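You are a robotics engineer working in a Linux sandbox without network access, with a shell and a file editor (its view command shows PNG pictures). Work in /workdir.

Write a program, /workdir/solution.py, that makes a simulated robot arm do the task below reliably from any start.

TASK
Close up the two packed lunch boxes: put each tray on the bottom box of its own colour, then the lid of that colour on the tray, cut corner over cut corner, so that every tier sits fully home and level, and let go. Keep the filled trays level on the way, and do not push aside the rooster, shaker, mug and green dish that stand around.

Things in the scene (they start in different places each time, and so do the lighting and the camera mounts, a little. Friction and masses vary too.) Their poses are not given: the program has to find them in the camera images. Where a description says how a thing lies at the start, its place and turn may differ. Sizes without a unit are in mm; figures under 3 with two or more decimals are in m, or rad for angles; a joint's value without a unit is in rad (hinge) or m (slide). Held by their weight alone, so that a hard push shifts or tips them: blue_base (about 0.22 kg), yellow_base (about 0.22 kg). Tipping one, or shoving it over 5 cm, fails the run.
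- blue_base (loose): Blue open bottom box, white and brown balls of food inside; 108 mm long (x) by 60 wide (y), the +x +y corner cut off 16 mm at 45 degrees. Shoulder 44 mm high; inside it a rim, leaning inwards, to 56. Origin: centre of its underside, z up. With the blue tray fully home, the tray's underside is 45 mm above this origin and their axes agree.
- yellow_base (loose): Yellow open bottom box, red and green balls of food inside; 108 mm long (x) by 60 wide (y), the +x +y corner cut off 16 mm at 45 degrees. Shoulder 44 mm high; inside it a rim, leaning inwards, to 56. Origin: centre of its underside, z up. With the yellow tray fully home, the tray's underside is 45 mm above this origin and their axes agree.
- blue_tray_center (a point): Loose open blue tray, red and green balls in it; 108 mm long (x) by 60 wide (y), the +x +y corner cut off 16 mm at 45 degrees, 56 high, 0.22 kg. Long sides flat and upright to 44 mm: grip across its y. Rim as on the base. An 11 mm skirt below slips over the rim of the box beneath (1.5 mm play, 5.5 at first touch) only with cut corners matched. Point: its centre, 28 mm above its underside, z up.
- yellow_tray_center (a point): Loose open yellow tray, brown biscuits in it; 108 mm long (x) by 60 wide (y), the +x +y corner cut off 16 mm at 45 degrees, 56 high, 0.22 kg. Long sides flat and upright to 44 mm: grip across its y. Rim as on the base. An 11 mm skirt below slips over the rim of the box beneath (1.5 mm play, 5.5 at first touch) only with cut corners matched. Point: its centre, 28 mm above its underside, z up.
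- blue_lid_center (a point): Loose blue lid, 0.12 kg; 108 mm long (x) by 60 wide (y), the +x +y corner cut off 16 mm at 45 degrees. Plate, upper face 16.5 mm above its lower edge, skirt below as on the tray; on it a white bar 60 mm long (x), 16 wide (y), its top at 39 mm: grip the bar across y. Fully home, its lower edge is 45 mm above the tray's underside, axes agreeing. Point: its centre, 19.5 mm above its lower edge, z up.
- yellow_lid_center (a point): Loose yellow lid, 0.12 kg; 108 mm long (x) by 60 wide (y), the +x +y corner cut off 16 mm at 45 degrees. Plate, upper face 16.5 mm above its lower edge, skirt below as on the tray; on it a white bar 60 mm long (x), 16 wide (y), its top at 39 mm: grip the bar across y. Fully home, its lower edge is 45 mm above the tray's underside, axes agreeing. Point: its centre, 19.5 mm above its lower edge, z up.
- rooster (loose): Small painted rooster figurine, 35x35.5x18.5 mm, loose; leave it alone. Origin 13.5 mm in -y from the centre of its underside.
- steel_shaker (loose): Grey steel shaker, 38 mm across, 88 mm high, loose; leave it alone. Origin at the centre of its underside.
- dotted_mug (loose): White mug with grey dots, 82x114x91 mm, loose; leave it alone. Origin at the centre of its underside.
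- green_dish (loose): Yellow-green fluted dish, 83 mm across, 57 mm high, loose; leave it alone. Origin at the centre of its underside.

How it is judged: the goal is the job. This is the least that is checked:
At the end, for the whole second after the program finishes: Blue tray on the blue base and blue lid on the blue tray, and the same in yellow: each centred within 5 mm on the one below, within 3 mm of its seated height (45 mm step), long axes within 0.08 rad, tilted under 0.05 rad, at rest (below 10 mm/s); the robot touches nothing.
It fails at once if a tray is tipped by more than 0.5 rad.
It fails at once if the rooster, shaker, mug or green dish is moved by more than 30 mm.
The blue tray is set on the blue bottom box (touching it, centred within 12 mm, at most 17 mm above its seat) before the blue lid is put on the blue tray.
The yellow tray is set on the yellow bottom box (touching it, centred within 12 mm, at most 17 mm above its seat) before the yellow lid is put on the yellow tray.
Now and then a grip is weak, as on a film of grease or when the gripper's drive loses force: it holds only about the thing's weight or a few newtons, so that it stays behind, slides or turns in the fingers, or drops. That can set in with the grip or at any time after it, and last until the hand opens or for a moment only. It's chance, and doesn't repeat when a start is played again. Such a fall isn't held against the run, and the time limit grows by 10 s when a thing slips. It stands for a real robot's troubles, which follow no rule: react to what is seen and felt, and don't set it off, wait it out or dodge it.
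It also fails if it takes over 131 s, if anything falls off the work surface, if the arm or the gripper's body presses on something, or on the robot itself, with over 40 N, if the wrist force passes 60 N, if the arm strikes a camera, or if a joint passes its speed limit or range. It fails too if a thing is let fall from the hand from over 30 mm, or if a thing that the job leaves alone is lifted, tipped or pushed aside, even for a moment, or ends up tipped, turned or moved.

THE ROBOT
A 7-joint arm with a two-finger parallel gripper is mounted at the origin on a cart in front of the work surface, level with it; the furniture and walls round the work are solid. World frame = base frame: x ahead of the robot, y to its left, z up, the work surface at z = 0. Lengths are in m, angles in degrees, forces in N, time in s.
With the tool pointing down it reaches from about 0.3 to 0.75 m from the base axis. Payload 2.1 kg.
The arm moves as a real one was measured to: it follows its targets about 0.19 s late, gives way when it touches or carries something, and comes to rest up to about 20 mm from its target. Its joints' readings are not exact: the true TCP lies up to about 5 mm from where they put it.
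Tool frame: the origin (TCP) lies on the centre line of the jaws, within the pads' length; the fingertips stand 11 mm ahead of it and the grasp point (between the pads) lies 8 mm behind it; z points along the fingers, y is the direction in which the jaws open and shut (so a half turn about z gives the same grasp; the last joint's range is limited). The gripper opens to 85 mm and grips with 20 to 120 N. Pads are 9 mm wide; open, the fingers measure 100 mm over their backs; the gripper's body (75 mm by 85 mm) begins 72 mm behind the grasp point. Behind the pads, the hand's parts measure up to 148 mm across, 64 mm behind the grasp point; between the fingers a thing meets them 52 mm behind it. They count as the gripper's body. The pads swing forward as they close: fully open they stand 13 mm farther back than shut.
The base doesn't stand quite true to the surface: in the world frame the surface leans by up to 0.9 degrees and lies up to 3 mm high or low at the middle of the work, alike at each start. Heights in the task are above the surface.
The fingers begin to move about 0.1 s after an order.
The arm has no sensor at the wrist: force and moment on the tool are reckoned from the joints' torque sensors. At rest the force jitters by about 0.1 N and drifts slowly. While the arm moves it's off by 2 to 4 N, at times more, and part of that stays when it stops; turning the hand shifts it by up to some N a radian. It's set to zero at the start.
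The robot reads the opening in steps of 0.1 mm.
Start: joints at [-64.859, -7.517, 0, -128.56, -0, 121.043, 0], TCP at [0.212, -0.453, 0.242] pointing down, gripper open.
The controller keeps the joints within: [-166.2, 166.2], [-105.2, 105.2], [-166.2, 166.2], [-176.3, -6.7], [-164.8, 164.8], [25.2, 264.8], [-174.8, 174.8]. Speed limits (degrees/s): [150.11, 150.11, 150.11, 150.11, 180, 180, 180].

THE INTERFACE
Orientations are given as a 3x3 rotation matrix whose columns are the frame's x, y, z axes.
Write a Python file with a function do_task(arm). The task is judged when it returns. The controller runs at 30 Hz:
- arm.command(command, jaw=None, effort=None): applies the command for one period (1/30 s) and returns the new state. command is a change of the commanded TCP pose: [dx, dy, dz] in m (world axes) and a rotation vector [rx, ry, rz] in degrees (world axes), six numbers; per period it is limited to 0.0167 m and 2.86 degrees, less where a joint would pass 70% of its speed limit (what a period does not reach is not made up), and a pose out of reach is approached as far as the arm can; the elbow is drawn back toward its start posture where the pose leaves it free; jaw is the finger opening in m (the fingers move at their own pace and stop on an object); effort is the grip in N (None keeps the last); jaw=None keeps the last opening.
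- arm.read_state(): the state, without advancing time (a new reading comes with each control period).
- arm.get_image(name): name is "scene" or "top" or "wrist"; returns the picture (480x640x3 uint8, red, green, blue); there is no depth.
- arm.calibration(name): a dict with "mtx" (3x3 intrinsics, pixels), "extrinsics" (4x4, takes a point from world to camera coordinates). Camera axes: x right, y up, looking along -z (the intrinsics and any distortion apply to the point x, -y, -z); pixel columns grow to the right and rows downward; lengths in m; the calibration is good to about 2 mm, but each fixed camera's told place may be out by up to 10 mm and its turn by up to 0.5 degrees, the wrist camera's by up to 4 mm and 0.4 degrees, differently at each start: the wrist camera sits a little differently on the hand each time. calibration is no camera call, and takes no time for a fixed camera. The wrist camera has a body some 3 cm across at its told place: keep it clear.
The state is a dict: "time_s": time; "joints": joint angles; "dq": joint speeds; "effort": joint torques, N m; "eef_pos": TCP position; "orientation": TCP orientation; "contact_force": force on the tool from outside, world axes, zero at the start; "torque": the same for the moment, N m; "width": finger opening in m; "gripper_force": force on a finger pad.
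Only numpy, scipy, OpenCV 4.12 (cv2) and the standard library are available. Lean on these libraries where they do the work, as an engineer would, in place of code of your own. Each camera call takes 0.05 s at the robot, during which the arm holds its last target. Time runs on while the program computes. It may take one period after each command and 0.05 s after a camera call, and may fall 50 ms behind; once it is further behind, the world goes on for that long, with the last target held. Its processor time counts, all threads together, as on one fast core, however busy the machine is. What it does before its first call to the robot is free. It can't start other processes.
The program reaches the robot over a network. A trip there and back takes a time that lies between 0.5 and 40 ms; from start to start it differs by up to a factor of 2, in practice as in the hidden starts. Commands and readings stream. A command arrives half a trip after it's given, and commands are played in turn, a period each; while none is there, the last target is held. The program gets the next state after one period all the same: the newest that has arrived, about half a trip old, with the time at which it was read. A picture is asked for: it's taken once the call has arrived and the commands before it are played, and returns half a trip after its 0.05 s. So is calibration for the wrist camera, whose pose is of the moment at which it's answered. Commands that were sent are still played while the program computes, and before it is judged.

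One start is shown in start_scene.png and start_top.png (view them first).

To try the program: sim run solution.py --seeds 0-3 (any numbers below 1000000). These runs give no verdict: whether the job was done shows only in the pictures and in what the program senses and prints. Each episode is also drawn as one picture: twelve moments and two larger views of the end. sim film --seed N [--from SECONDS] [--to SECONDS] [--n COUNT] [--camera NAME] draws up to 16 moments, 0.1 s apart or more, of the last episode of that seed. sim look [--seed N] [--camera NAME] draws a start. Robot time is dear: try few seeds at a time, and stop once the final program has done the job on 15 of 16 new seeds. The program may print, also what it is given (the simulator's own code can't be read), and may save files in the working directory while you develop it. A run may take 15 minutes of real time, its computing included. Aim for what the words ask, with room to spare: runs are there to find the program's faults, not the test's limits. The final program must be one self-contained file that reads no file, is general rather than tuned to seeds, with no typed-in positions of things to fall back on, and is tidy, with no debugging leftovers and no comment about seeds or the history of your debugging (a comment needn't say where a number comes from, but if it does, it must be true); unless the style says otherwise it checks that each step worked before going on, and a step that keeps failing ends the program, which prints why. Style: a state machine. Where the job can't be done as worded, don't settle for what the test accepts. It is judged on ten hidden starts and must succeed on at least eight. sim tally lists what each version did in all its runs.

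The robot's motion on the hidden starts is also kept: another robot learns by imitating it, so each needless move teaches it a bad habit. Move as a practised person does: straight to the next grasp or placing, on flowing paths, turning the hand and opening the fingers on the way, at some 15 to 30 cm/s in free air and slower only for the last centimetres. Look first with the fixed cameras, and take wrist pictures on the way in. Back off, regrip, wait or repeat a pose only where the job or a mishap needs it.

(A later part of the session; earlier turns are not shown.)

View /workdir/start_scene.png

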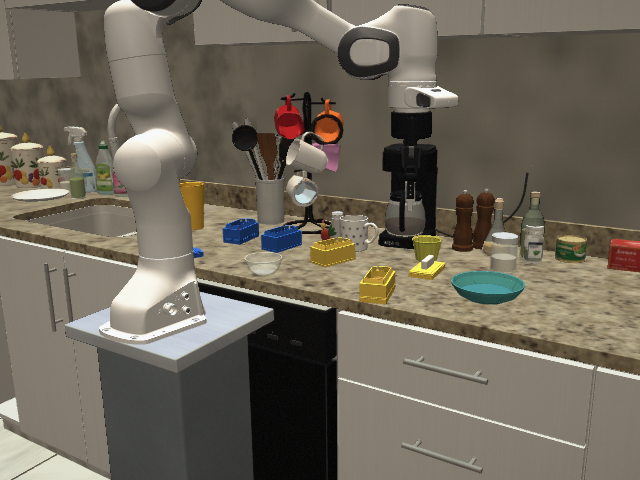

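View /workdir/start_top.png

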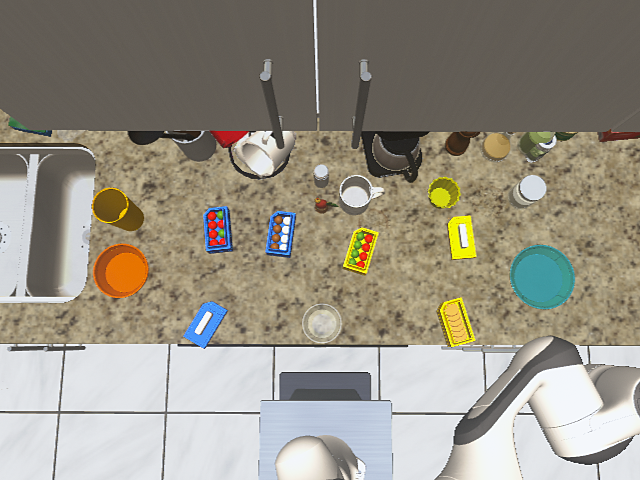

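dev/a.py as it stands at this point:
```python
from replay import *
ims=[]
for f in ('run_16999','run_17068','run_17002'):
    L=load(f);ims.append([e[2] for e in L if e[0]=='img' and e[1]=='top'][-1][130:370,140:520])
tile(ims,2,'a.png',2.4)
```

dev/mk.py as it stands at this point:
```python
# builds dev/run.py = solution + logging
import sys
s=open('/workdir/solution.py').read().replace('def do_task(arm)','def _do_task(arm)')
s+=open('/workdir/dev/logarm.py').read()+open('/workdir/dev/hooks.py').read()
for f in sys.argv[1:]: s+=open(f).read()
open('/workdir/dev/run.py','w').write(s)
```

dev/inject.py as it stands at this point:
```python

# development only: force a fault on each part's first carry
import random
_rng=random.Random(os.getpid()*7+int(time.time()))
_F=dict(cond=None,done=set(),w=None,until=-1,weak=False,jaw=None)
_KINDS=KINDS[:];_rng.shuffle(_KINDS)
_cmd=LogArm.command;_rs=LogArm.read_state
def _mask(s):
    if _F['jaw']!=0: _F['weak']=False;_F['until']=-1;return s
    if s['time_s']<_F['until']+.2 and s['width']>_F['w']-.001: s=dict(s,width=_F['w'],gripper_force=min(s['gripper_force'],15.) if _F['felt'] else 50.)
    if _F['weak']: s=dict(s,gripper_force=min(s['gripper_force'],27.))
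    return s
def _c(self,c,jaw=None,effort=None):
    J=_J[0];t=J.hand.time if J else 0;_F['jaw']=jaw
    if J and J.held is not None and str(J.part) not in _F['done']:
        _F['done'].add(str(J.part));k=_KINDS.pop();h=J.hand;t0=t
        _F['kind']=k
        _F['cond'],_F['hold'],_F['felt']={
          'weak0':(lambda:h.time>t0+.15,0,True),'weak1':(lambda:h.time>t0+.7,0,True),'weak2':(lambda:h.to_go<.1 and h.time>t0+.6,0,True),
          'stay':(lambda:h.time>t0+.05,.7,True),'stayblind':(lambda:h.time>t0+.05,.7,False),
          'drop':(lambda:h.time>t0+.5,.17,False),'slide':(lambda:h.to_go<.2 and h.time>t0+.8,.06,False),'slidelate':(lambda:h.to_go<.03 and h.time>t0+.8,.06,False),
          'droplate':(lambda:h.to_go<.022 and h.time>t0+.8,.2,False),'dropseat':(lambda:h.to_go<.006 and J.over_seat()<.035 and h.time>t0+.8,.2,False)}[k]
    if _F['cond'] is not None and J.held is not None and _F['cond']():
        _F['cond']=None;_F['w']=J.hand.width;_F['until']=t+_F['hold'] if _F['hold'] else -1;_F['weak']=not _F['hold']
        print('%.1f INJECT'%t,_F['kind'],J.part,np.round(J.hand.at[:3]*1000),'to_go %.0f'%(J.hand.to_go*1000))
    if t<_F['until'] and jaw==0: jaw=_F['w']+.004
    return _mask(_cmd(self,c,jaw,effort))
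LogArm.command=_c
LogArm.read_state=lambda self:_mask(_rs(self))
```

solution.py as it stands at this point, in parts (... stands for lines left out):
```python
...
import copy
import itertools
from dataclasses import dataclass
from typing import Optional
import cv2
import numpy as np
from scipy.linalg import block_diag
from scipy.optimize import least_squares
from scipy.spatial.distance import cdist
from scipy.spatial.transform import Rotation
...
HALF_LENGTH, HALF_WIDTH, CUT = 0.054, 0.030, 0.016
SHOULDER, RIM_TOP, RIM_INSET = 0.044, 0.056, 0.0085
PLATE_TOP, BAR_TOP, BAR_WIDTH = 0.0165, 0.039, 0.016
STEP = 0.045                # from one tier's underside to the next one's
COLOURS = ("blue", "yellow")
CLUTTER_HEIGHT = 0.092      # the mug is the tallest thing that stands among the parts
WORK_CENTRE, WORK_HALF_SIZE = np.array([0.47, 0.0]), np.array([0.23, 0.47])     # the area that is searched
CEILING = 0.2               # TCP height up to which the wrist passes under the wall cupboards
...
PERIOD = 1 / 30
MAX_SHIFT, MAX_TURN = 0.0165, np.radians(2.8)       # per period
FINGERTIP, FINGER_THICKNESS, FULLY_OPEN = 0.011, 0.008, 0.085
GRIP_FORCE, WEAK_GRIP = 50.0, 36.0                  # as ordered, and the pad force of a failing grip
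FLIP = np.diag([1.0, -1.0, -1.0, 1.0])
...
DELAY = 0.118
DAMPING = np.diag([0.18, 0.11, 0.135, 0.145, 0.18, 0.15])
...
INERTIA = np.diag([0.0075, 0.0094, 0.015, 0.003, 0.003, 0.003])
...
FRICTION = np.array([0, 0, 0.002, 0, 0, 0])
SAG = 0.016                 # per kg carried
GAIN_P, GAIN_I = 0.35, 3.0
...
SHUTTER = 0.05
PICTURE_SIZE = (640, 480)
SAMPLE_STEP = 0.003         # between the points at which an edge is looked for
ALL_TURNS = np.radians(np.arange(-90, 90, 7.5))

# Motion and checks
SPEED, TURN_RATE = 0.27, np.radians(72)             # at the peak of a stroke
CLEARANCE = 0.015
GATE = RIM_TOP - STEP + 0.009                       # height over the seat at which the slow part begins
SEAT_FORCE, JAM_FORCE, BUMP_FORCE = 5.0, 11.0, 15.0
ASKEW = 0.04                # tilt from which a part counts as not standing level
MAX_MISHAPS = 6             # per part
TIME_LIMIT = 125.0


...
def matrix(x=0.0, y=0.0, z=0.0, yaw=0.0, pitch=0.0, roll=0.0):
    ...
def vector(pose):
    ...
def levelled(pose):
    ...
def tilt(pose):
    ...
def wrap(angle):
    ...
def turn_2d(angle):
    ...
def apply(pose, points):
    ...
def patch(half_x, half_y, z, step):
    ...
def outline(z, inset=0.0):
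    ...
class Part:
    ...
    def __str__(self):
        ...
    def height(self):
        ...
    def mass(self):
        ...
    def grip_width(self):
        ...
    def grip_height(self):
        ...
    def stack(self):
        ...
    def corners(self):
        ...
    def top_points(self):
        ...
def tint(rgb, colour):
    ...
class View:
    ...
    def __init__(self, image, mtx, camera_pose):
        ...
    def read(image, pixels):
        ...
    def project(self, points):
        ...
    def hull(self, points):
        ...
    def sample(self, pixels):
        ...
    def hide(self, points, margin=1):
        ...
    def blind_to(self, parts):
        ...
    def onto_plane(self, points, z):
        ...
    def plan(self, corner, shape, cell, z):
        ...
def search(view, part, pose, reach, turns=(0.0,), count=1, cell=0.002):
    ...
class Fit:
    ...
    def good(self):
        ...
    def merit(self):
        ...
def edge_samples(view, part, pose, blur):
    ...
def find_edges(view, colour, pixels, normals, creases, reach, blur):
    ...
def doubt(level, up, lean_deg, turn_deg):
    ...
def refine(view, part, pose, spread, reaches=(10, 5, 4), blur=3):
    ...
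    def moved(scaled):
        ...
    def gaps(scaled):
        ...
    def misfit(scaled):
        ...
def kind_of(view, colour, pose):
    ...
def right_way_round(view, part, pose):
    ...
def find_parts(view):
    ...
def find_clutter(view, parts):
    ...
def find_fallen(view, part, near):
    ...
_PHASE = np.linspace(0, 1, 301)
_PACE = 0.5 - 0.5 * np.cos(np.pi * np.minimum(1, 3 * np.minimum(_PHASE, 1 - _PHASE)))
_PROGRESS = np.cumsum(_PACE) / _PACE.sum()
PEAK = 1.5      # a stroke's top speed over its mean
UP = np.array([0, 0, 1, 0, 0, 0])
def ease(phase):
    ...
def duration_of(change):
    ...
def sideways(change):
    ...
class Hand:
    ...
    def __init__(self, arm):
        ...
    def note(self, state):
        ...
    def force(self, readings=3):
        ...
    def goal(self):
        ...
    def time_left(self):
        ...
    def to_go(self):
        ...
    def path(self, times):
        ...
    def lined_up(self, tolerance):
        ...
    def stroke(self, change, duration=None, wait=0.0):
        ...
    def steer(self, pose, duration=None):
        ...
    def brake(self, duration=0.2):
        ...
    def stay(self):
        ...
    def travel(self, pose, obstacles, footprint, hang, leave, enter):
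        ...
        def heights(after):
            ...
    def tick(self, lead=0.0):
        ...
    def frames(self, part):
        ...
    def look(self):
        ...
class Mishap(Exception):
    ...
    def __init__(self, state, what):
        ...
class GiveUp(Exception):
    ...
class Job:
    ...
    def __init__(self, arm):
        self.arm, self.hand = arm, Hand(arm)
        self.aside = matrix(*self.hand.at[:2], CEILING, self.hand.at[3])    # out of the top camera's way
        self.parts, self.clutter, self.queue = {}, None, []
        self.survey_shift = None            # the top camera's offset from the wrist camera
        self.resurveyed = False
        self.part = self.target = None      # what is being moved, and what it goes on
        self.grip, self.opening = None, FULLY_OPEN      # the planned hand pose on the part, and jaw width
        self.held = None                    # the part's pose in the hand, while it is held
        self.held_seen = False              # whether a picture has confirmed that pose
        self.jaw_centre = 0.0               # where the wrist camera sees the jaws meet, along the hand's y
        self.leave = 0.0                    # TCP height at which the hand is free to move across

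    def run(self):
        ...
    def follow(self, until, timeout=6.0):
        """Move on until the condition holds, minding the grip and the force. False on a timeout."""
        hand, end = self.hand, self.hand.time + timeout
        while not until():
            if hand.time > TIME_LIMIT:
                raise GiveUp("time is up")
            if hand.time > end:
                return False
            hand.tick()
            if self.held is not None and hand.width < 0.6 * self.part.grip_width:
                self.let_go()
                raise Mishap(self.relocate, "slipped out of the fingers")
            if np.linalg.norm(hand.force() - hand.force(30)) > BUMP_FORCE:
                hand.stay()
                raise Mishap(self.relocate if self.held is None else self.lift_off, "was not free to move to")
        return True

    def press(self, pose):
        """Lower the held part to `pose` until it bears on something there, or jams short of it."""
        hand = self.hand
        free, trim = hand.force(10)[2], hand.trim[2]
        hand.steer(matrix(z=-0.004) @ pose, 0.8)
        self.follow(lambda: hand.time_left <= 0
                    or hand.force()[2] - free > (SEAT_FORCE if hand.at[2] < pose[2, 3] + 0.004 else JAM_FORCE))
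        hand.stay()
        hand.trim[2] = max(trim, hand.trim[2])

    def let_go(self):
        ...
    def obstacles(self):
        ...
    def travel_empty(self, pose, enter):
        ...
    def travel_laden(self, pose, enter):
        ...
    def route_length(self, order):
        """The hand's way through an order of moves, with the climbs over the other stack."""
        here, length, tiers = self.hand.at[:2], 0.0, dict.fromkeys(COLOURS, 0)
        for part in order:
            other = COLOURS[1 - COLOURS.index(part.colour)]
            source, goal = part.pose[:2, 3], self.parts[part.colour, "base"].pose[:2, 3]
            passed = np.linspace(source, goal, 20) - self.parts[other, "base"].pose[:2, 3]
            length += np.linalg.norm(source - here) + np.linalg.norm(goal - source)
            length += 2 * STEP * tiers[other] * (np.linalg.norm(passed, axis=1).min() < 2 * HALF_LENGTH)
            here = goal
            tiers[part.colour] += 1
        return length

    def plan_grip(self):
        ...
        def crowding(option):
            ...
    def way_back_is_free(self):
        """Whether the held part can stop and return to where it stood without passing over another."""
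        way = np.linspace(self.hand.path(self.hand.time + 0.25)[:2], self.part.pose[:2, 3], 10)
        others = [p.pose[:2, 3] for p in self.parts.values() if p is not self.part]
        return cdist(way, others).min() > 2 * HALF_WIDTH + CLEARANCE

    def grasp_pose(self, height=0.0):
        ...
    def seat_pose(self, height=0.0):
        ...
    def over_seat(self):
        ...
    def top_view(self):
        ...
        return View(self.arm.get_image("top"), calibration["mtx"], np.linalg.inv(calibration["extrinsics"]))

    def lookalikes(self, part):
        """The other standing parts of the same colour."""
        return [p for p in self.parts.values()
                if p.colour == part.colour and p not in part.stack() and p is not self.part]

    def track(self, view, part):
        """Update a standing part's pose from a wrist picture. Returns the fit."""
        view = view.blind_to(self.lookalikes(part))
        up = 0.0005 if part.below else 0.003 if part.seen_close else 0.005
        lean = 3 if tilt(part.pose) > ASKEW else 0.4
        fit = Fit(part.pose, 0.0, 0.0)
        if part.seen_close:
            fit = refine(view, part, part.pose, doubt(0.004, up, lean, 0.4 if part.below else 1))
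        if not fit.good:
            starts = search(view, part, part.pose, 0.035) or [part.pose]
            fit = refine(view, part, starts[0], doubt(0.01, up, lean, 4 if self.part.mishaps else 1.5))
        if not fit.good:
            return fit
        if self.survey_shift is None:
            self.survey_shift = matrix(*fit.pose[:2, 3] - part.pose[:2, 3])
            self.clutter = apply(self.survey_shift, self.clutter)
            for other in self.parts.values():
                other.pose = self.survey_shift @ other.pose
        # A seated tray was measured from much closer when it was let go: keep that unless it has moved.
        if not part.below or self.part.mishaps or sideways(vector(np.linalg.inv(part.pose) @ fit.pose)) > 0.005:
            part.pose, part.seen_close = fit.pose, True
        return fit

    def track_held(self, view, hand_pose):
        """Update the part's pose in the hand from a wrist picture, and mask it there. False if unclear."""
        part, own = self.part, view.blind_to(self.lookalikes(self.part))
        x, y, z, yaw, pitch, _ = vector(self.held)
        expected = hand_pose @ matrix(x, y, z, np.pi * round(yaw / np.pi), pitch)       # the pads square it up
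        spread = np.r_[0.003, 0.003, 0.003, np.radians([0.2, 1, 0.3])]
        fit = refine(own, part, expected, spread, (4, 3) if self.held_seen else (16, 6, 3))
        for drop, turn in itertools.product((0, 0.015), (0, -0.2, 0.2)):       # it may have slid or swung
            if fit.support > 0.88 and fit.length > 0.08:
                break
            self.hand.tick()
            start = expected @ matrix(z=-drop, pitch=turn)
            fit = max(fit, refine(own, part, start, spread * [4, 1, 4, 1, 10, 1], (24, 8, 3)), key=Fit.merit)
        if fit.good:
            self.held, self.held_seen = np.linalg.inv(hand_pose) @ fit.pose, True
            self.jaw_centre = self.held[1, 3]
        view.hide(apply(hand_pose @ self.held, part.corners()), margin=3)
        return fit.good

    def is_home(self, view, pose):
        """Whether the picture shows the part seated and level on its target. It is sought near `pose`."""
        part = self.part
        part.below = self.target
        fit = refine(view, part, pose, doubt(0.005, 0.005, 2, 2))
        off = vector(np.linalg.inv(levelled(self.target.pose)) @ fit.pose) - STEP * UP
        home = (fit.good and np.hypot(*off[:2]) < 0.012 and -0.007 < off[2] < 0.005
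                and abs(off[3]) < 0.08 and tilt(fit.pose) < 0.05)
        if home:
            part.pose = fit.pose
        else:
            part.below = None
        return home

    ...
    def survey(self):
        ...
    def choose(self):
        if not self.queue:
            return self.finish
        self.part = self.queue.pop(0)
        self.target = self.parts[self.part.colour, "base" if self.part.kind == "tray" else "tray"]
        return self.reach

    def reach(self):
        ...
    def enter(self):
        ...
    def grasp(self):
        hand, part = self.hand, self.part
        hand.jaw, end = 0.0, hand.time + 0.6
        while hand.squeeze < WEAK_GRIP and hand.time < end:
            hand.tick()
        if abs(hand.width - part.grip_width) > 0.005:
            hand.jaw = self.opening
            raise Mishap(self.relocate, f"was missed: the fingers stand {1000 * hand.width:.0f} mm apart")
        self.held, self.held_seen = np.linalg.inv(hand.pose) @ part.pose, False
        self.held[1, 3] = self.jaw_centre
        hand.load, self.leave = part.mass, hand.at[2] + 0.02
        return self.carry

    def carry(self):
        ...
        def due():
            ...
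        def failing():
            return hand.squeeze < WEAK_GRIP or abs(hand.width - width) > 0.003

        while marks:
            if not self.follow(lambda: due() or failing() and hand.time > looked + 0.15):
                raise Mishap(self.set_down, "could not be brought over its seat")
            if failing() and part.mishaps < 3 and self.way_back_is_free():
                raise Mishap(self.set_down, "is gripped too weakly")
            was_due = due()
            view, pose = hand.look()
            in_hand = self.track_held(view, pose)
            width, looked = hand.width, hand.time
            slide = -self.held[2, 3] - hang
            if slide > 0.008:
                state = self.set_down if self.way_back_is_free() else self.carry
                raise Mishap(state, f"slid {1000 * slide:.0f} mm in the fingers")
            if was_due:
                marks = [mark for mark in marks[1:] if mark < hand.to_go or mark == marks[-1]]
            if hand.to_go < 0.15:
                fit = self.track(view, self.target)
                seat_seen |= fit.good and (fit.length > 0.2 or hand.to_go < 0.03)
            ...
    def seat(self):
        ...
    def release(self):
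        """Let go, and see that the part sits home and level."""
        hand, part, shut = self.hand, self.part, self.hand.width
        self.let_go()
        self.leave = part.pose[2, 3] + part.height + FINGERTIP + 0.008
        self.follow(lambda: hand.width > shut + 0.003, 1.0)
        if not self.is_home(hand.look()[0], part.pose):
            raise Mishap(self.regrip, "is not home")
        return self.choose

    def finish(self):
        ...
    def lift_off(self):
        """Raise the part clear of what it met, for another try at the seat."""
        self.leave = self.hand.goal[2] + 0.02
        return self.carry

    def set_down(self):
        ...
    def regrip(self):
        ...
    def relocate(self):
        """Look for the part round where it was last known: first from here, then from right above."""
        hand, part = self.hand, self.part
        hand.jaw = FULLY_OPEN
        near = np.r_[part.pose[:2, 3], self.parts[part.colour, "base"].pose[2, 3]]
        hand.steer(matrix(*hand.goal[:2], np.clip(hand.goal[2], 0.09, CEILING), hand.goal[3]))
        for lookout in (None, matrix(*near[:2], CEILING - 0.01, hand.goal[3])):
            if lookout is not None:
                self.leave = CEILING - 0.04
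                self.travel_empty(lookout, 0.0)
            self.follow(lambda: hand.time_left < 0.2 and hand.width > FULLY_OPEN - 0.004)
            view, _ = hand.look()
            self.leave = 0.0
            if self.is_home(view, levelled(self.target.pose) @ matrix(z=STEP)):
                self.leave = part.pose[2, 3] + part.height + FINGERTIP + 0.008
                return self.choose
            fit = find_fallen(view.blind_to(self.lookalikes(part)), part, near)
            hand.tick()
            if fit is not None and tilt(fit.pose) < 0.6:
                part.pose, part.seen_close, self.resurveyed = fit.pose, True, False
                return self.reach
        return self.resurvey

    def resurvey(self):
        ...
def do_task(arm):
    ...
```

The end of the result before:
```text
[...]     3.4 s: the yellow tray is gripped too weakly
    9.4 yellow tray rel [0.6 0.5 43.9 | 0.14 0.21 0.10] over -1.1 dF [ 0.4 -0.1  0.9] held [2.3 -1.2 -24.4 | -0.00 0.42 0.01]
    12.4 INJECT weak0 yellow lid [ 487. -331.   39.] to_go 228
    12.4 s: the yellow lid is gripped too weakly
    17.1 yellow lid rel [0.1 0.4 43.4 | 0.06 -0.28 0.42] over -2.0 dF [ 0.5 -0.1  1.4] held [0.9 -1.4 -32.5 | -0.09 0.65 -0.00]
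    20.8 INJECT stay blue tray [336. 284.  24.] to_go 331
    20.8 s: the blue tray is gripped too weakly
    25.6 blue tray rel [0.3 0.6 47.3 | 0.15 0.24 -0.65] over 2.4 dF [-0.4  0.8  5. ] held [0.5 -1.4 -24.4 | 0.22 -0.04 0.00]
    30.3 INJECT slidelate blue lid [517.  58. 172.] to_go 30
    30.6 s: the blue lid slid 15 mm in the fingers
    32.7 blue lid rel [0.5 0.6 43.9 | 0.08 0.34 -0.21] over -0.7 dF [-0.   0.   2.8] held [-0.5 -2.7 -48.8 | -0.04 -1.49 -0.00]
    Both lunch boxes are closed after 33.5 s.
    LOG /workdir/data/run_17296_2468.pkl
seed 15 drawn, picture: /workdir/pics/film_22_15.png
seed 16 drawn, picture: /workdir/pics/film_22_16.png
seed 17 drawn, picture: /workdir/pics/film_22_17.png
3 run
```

```bash
cd /workdir; python3 dev/show.py run_17342 5 31 | cut -c1-110 | grep -v "sup 0.[0-6]"; cp pics/b.png pics/c.png; python3 dev/show.py run_17342 5 16 >/dev/null
```

View /workdir/pics/c.png

View /workdir/pics/a.png

```text
5.32 grasp blue tray
5.65 carry blue tray
 img 6.52 [520. 222. 114.]
      blue base [518.5  64.6  -0.4] [-19.6  -0.   -0. ] sup 0.72 len 0.08 err 0.00
6.85 relocate blue tray
 img 7.58 [526.  80. 118.]
      blue tray [528.2  72.7   3.9] [-19.2   0.    0.1] sup 0.71 len 0.19 err 0.00
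      blue tray [528.2  72.8   4.2] [-19.2   0.1   0.1] sup 0.71 len 0.19 err 0.00
      blue tray [518.2  75.3   4.4] [-19.7  10.3  -1. ] sup 0.84 len 0.23 err 0.00
      blue tray [518.3  75.4   4.3] [-19.7  10.3  -0.9] sup 0.86 len 0.24 err 0.00
 img 9.03 [522. 137. 190.]
      blue tray [519.4  74.2   3.9] [-19.4   0.    0.1] sup 0.97 len 0.23 err 0.00
      blue tray [519.3  74.4   4.6] [-19.4   0.    0.1] sup 0.95 len 0.23 err 0.00
      blue tray [529.1  70.1 -17.4] [-18.7  -2.5  13.1] sup 1.00 len 0.18 err 0.00
      blue tray [536.2  67.9 -15.9] [-18.1  -5.2  12.8] sup 0.88 len 0.17 err 0.00
      blue tray [536.6  67.8 -15.4] [-18.   -6.   12.8] sup 0.80 len 0.20 err 0.00
      blue tray [536.7  67.7 -16.3] [-18.5  -3.8  12.9] sup 0.80 len 0.20 err 0.00
      blue tray [516.1 314.7  -0.9] [ 3.7 -1.1 -1.1] sup 1.00 len 0.40 err 0.00
      blue tray [526.   71.4 -16.9] [-18.2  -4.4  13.1] sup 0.98 len 0.18 err 0.00
      blue tray [527.1  71.  -16.7] [-18.   -5.8  13.1] sup 1.00 len 0.18 err 0.00
9.33 reach blue tray
 img 9.47 [522. 138. 189.]
      blue tray [516.1 314.9  -1.1] [ 3.7 -1.1 -1.1] sup 1.00 len 0.41 err 0.00
 img 10.47 [516. 311.  88.]
      blue tray [514.5 315.9   2. ] [ 3.7 -0.8 -1.1] sup 0.97 len 0.34 err 0.00
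10.47 enter blue tray
11.20 grasp blue tray
11.53 carry blue tray
11.80 set_down blue tray
 img 11.93 [519. 314.  40.]
      blue tray [517.8 310.7  12.9] [ 3.9 -1.4 -0. ] sup 0.96 len 0.20 err 0.00
12.87 regrip blue tray
 img 13.30 [513. 320.  23.]
      blue tray [511.6 315.    2.4] [ 4.  -0.7 -0.8] sup 1.00 len 0.29 err 0.00
13.30 enter blue tray
13.30 grasp blue tray
13.63 carry blue tray
13.90 set_down blue tray
 img 14.03 [516. 319.  39.]
      blue tray [513.9 315.   12.3] [ 3.2 -1.3 -0.1] sup 0.96 len 0.20 err 0.00
14.86 regrip blue tray
 img 15.29 [508. 320.  22.]
      blue tray [506.4 314.8   2.3] [ 4.2 -0.6 -0.8] sup 1.00 len 0.29 err 0.00
15.29 enter blue tray
15.29 grasp blue tray
15.62 carry blue tray
 img 16.46 [513. 222. 110.]
      blue tray [510.2 232.2  83. ] [-3.1 -1.5 -0. ] sup 0.99 len 0.21 err 0.00
 img 16.65 [514. 170. 117.]
      blue tray [511.  177.9  97.4] [-8.2 -0.9 -0. ] sup 1.00 len 0.17 err 0.00
      blue base [520.1  74.    1.4] [-18.8  -0.2  -0.2] sup 1.00 len 0.08 err 0.00
 img 17.18 [522.  79. 110.]
      blue tray [519.1  78.5  90.5] [-18.5   0.5  -0.2] sup 0.98 len 0.16 err 0.00
      blue base [519.7  75.3   1.2] [-18.8  -0.2  -0.2] sup 1.00 len 0.10 err 0.00
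17.18 seat blue tray
 img 18.32 [522.  79.  74.]
      blue tray [518.9  75.5  48.8] [-18.7  -0.6   0.2] sup 0.94 len 0.10 err 0.00
18.32 release blue tray
 img 18.62 [523.  79.  76.]
      blue tray [519.8  75.6  48.7] [-19.3  -0.2   0.1] sup 0.99 len 0.39 err 0.00
18.62 choose blue tray
18.62 reach yellow tray
 img 20.42 [391. 276. 122.]
      yellow tray [355.8 320.8   6.6] [-11.4   0.1  -0.3] sup 0.97 len 0.35 err 0.00
 img 20.71 [362. 319.  94.]
      yellow tray [358.  319.4   2.7] [-11.5  -0.4  -0.3] sup 0.98 len 0.36 err 0.00
20.71 enter yellow tray
21.48 grasp yellow tray
21.81 carry yellow tray
22.01 set_down yellow tray
 img 22.14 [361. 323.  32.]
      yellow tray [359.9 318.9   4.9] [-11.5  -1.1   0.1] sup 1.00 len 0.20 err 0.00
23.07 regrip yellow tray
 img 23.51 [356. 321.  26.]
      yellow tray [355.6 316.2   1.7] [-11.6  -0.8  -1. ] sup 1.00 len 0.29 err 0.00
23.51 enter yellow tray
23.51 grasp yellow tray
23.84 carry yellow tray
 img 24.77 [398. 232. 141.]
      yellow tray [392.1 239.8 108.6] [-10.4  -1.3  -0.2] sup 1.00 len 0.20 err 0.00
 img 25.60 [495.  31. 148.]
      yellow tray [488.7  39.1 123.7] [-7.5 -0.5 -0.2] sup 0.98 len 0.19 err 0.00
      yellow base [535.5 -75.7  14.5] [-6.5 -0.4 -0.3] sup 0.98 len 0.14 err 0.00
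 img 26.27 [533. -72. 121.]
      yellow tray [531.1 -73.7 100.9] [-6.8  0.9 -0. ] sup 1.00 len 0.15 err 0.00
      yellow base [536.3 -75.5  13.7] [-6.9 -0.4 -0.3] sup 0.96 len 0.07 err 0.00
26.27 seat yellow tray
27.20 release yellow tray
 img 27.50 [537. -70.  79.]
      yellow tray [535.8 -74.3  50.7] [-7.6 -1.  -1.3] sup 1.00 len 0.39 err 0.00
27.50 regrip yellow tray
 img 27.63 [537. -70.  79.]
      yellow tray [535.5 -74.   50.7] [-7.6 -0.6 -0.8] sup 1.00 len 0.22 err 0.00
27.63 enter yellow tray
28.03 grasp yellow tray
28.37 carry yellow tray
 img 29.09 [537. -71. 125.]
      yellow tray [535.  -74.8  95.1] [-7.1 -0.3  1.1] sup 0.98 len 0.15 err 0.00
      yellow base [536.4 -75.4   9.9] [-6.8 -0.3 -0.3] sup 0.92 len 0.10 err 0.00
 img 29.23 [538. -71. 132.]
      yellow tray [536.7 -74.4 107.3] [-6.9 -0.4  1.2] sup 0.96 len 0.15 err 0.00
      yellow base [536.5 -75.7   7.7] [-6.9 -0.2 -0.3] sup 1.00 len 0.11 err 0.00
29.23 seat yellow tray
30.43 release yellow tray
 img 30.73 [539. -72.  74.]
      yellow tray [536.6 -75.6  50.9] [-7.3 -0.3  0.1] sup 1.00 len 0.38 err 0.00
30.73 choose yellow tray
30.73 reach yellow lid
```

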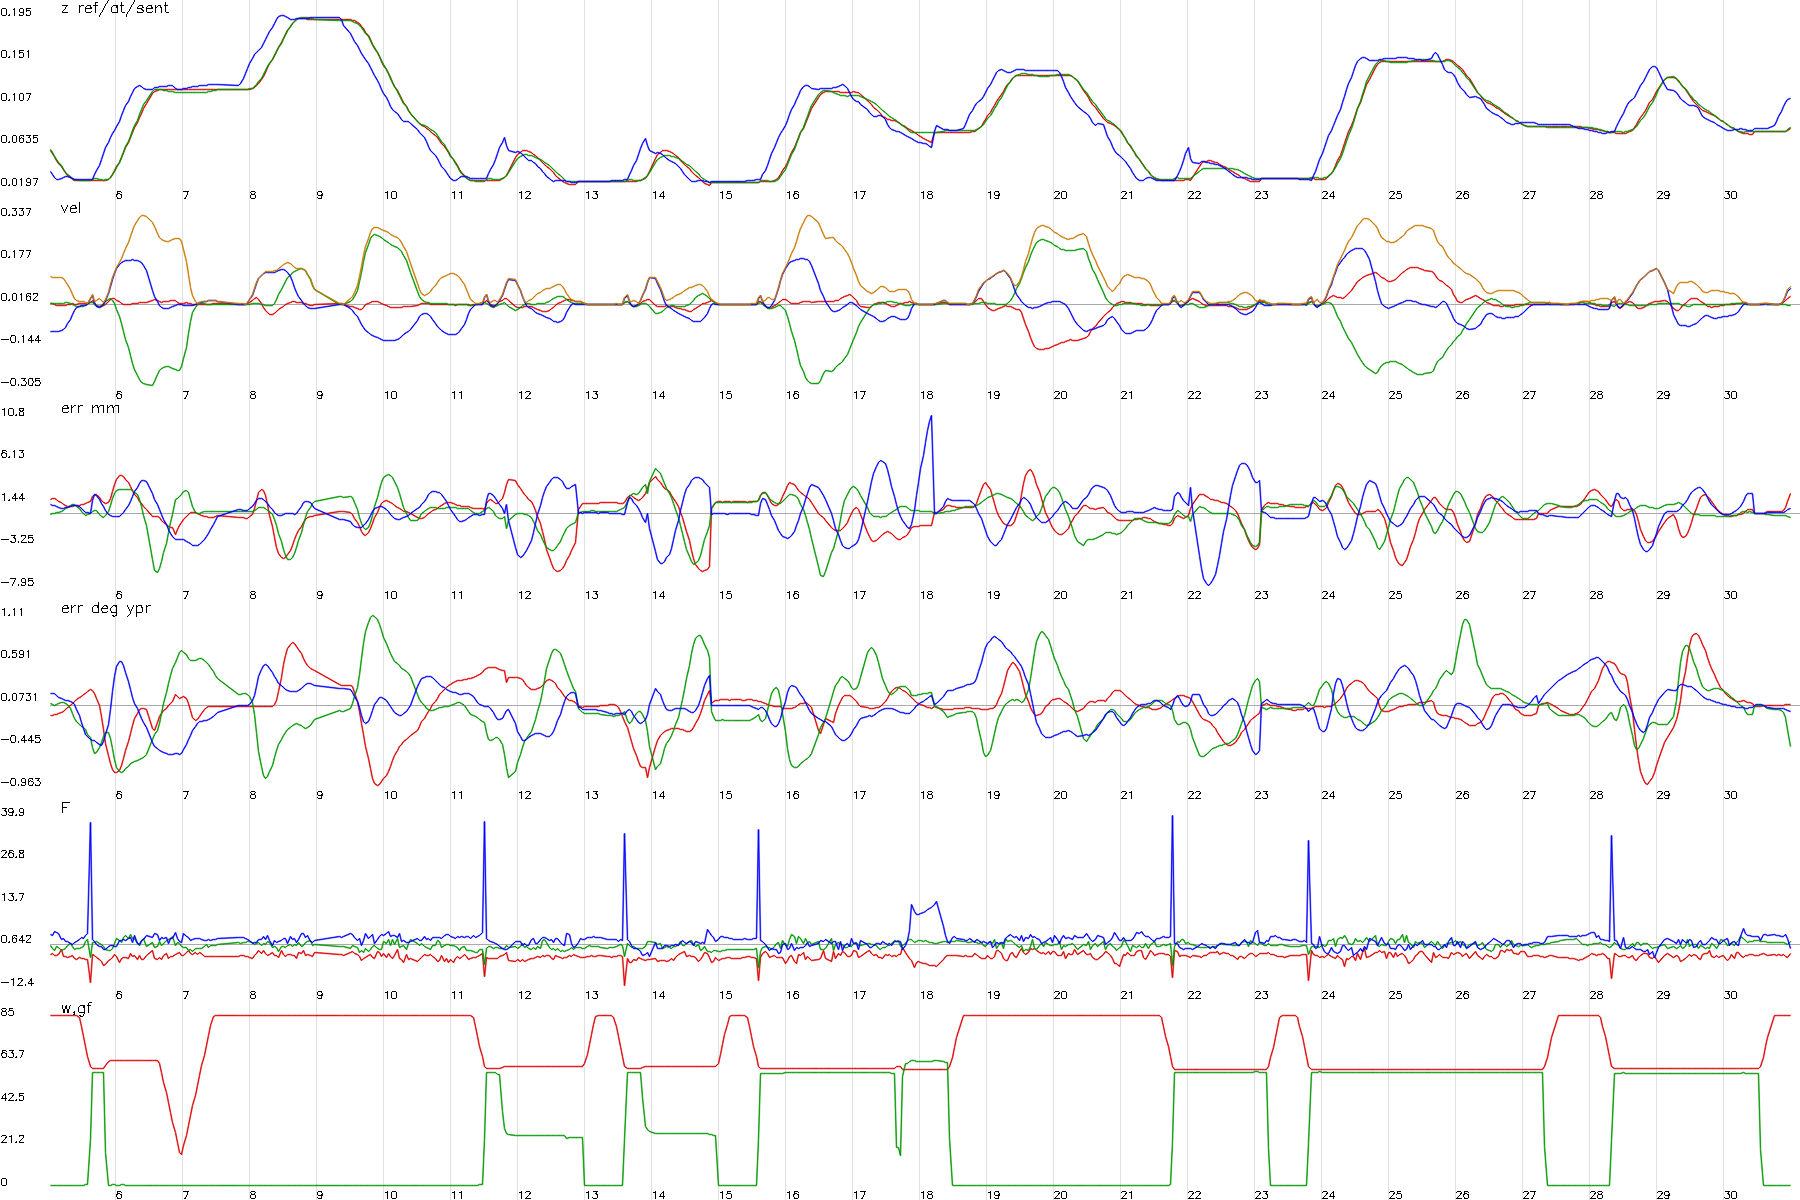

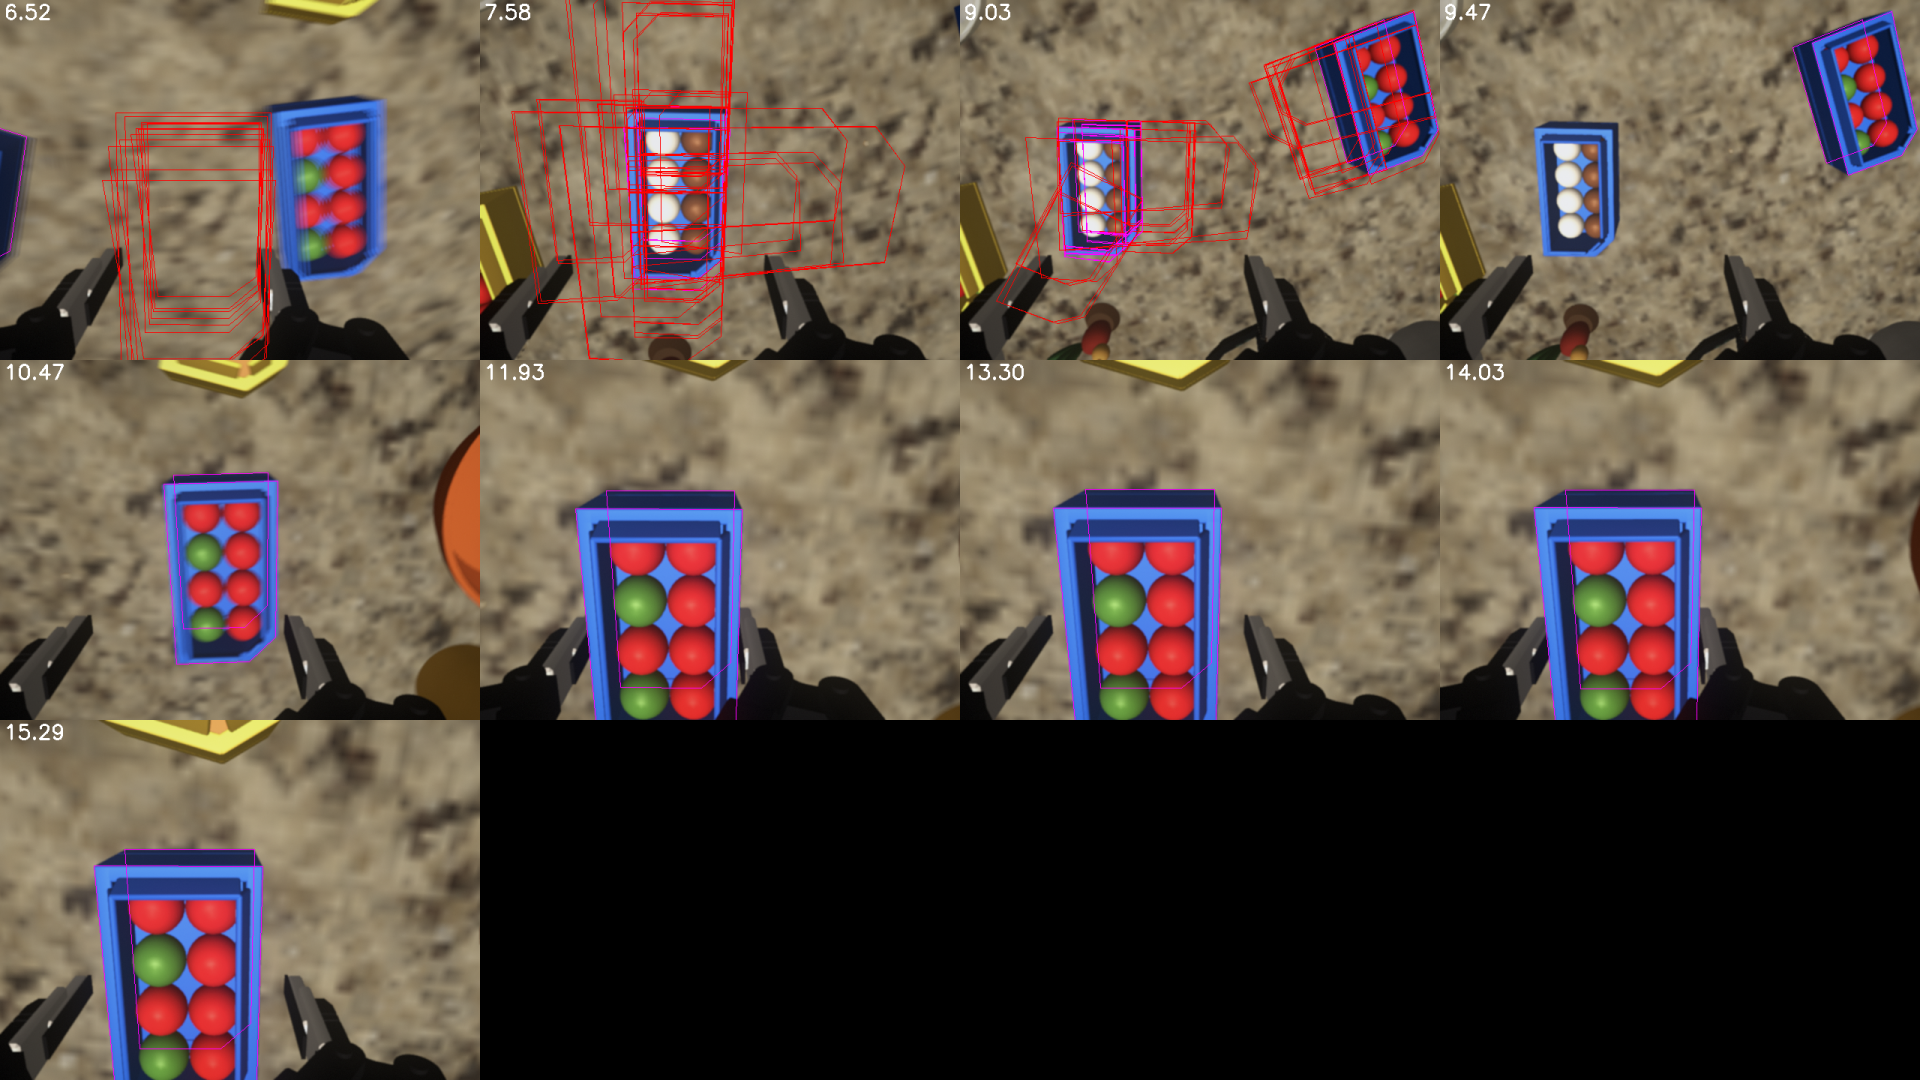

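```bash
cd /workdir; python3 - <<'E'
s=open('solution.py').read()
a=s.index("    def track(self");b=s.index("    def track_held(")
s=s[:a]+'''    def counter_height(self, position):
        """From a plane through the heights measured so far, drawn towards z = 0 where they say little."""
        levels = np.reshape(self.levels, (-1, 3))
        terms = np.c_[np.ones(len(levels)), levels[:, :2] - WORK_CENTRE]
        plane = np.linalg.solve(terms.T @ terms + np.diag([0.14, 0.02, 0.02]), terms.T @ levels[:, 2])
        return plane @ np.r_[1, position - WORK_CENTRE]

    def track(self, view, part):
        """Update a standing part's pose from a wrist picture. Returns the fit."""
        view = view.blind_to(self.lookalikes(part))
        if not part.seen_close:
            part.pose[2, 3] = self.counter_height(part.pose[:2, 3])
        up, lean = 0.0005 if part.below else 0.004, 3 if tilt(part.pose) > ASKEW else 0.4
        fit = Fit(part.pose, 0.0, 0.0)
        if part.seen_close:
            fit = refine(view, part, part.pose, doubt(0.004, up, lean, 0.4 if part.below else 1))
        if not fit.good:
            turns = np.radians(np.arange(-24, 25, 6)) if self.knocked else [0.0]
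            starts = search(view, part, part.pose, 0.035, turns) or [part.pose]
            fit = refine(view, part, starts[0], doubt(0.01, up, lean, 4 if self.knocked else 1.5))
        if not fit.good:
            return fit
        if self.hand.to_go > NEAR:          # motion blur spoils the depth
            fit.pose[2, 3] = part.pose[2, 3]
        if self.survey_shift is None:
            self.survey_shift = matrix(*fit.pose[:2, 3] - part.pose[:2, 3])
            self.clutter = apply(self.survey_shift, self.clutter)
            for other in self.parts.values():
                other.pose = self.survey_shift @ other.pose
        # A seated tray was measured from much closer when it was let go: keep that unless it has moved.
        if not part.below or self.knocked or sideways(vector(np.linalg.inv(part.pose) @ fit.pose)) > 0.006:
            part.pose, part.seen_close = fit.pose, True
        return fit

'''+s[b:]
s=s.replace('''        self.resurveyed = False
        self.part = self.target = None      # what is being moved, and what it goes on
''','''        self.resurveyed = False
        self.levels = []                    # points of the counter, measured from close by
        self.part = self.target = None      # what is being moved, and what it goes on
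        self.knocked = False                # whether a drop or a jam may have shifted either
''')
s=s.replace("        self.part = self.queue.pop(0)\n","        self.part, self.knocked = self.queue.pop(0), False\n")
s=s.replace("        self.leave = self.hand.goal[2] + 0.02\n","        self.leave, self.knocked = self.hand.goal[2] + 0.02, True\n")
s=s.replace('''        hand.jaw = FULLY_OPEN
        near = np.r_[part.pose[:2, 3], self.parts[part.colour, "base"].pose[2, 3]]
''','''        hand.jaw, self.knocked = FULLY_OPEN, True
        near = np.r_[part.pose[:2, 3], self.counter_height(part.pose[:2, 3])]
''')
s=s.replace('''        self.held[1, 3] = self.jaw_centre
        hand.load''','''        self.held[1, 3] = self.jaw_centre
        if not part.mishaps:
            self.levels.append(part.pose[:3, 3])
        hand.load''')
s=s.replace('''            raise Mishap(self.regrip, "is not home")
''','''            raise Mishap(self.regrip, "is not home")
        if part.kind == "tray":
            self.levels.append(part.pose[:3, 3] - [0, 0, STEP])
''')
s=s.replace("-0.007 < off[2] < 0.005","-0.012 < off[2] < 0.006")
s=s.replace("fit.length > 0.2 or hand.to_go < 0.03)","fit.length > 0.2 or hand.to_go < NEAR)")
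s=s.replace("CLEARANCE = 0.015\n","CLEARANCE = 0.018\nNEAR = 0.03                 # distance to go within which the hand has slowed down\n")
s=s.replace("cdist(way, others).min() > 2 * HALF_WIDTH + CLEARANCE","cdist(way, others).min() > 2 * HALF_WIDTH + 0.015")
a=s.index('''        hand.steer(matrix(z=-0.004) @ pose, 0.8)''');b=s.index("        hand.stay()\n        hand.trim[2]")
s=s[:a]+'''        hand.steer(pose, 0.75)
        hand.stroke(-0.01 * UP, 0.8, wait=0.4)      # creep on until it is felt
        self.follow(lambda: hand.time_left <= 0
                    or hand.force()[2] - free > (SEAT_FORCE if hand.at[2] < pose[2, 3] + 0.005 else JAM_FORCE))
'''+s[b:]
s=s.replace('''        """The hand's way through an order of moves, with the climbs over the other stack."""''','''        """The hand's way through an order of moves, with a charge for each climb over the other stack."""''')
s=s.replace('''            length += 2 * STEP * tiers[other] * (np.linalg.norm(passed, axis=1).min() < 2 * HALF_LENGTH)
''','''            if np.linalg.norm(passed, axis=1).min() < 2 * HALF_LENGTH:
                length += 0.2 * max(0, tiers[other] - tiers[part.colour])
''')
s=s.replace('"was not free to move to"','"was not to be moved: the hand bumped into something"')
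open('solution.py','w').write(s)
E
echo "
KINDS=['drop','droplate','weak2','stay','dropseat']" > dev/k.py; sed -i "s/'drop':(lambda:h.time>t0+.5,.17/'drop':(lambda:h.time>t0+.45,.22/; s/J.over_seat()<.035 and h.time>t0+.8,.2,/J.over_seat()<.045 and h.time>t0+.8,.3,/" dev/inject.py; python3 dev/mk.py dev/k.py dev/inject.py; sim run dev/run.py --seeds 18-20
```

```text
seed 18: ran (35.59 s, 0.26 s of it while the program computed)
  peaks (forces smoothed over 0.04 s; joint_speed as a share of its limit): {'wrist_N': 10.71, 'joint_speed': 0.45}
  printed:
    3.7 INJECT stay yellow tray [ 548. -284.   30.] to_go 449
    3.7 s: the yellow tray is gripped too weakly
    9.9 yellow tray rel [0.8 0.3 45.0 | -0.31 0.59 -0.27] over 0.2 dF [-1.5 -0.7  4.5] held [0.8 -0.0 -22.4 | -0.28 -0.09 -0.04]
    14.5 INJECT weak2 blue tray [563.  31. 146.] to_go 92
    16.4 blue tray rel [1.4 1.1 46.3 | -0.14 0.38 0.24] over 1.4 dF [-0.9  0.3  4.5] held [0.9 -0.1 -21.1 | -0.18 0.09 -0.04]
    21.7 INJECT droplate yellow lid [479. 123. 172.] to_go 17
    22.1 s: the yellow lid slipped out of the fingers
    26.0 INJECT drop blue lid [346. 287.  58.] to_go 438
    26.4 s: the blue lid slipped out of the fingers
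    33.4 blue lid rel [0.6 1.1 44.4 | -0.24 0.50 -0.35] over -2.0 dF [-1.9 -0.1  5.2] held [0.8 -0.3 -31.3 | -0.04 -0.33 -0.01]
    Both lunch boxes are closed after 34.2 s.
    LOG /workdir/data/run_17548_2586.pkl
seed 19: ran (48.86 s, 1.43 s of it while the program computed)
  peaks (forces smoothed over 0.04 s; joint_speed as a share of its limit): {'wrist_N': 25.63, 'joint_speed': 0.51}
  printed:
    2.9 INJECT stay blue tray [ 401. -288.   26.] to_go 212
    2.9 s: the blue tray is gripped too weakly
    7.6 blue tray rel [0.9 -0.2 45.8 | -0.14 0.36 -1.13] over 1.0 dF [-1.8 -0.1  6.1] held [0.7 -2.8 -23.0 | -0.05 0.26 -0.05]
    11.2 INJECT drop yellow tray [ 547. -341.   55.] to_go 541
    11.9 s: the yellow tray slipped out of the fingers
    19.0 yellow tray rel [0.5 -0.2 45.5 | -0.02 0.30 -0.95] over 0.4 dF [-1.9  0.1  7.1] held [-1.1 -2.7 -23.5 | -0.04 0.23 -0.01]
    24.1 INJECT droplate blue lid [487. -79. 174.] to_go 19
    24.5 s: the blue lid slipped out of the fingers
    30.2 INJECT dropseat yellow lid [525. 164. 166.] to_go 4
    30.7 s: the yellow lid slipped out of the fingers
    32.4 s: the yellow lid was not to be moved: the hand bumped into something
    42.0 s: the yellow lid is not where it was seen
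    46.7 yellow lid rel [0.2 -0.0 43.3 | -0.77 -0.11 -0.39] over -1.8 dF [-0.5  1.   5.9] held [1.8 -2.8 -33.4 | -0.09 -0.63 -0.01]
    Both lunch boxes are closed after 47.5 s.
    LOG /workdir/data/run_17595_2587.pkl
seed 20: ran (36.1 s, 0.19 s of it while the program computed)
  peaks (forces smoothed over 0.04 s; joint_speed as a share of its limit): {'wrist_N': 15.85, 'joint_speed': 0.52}
  printed:
    7.8 INJECT droplate yellow tray [493.  87. 129.] to_go 20
    8.9 yellow tray rel [-0.2 0.1 46.8 | -0.14 -0.14 -0.48] over 2.8 dF [ 1.   0.2 -0.6] held [-4.9 -0.7 -47.2 | 0.45 -0.55 0.01]
    11.6 INJECT stay blue tray [530. 251.  26.] to_go 348
    11.7 s: the blue tray is gripped too weakly
    17.3 blue tray rel [0.6 0.4 45.8 | -0.20 0.22 0.42] over 0.8 dF [-1.6 -0.3  5.8] held [-1.1 -0.7 -25.0 | -0.26 -0.83 -0.07]
    22.4 INJECT dropseat yellow lid [499.  75. 157.] to_go 6
    22.9 s: the yellow lid slipped out of the fingers
    27.7 INJECT drop blue lid [ 345. -299.   66.] to_go 292
    28.1 s: the blue lid is gripped too weakly
    28.5 s: the blue lid slipped out of the fingers
    34.0 blue lid rel [0.3 0.2 43.9 | 0.07 -0.06 0.57] over -0.9 dF [-0.5 -1.2  5.9] held [0.5 -0.7 -31.4 | 0.03 -1.15 -0.01]
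    Both lunch boxes are closed after 34.8 s.
    LOG /workdir/data/run_17553_2588.pkl
seed 18 drawn, picture: /workdir/pics/film_25_18.png
seed 19 drawn, picture: /workdir/pics/film_25_19.png
seed 20 drawn, picture: /workdir/pics/film_25_20.png
3 run
```

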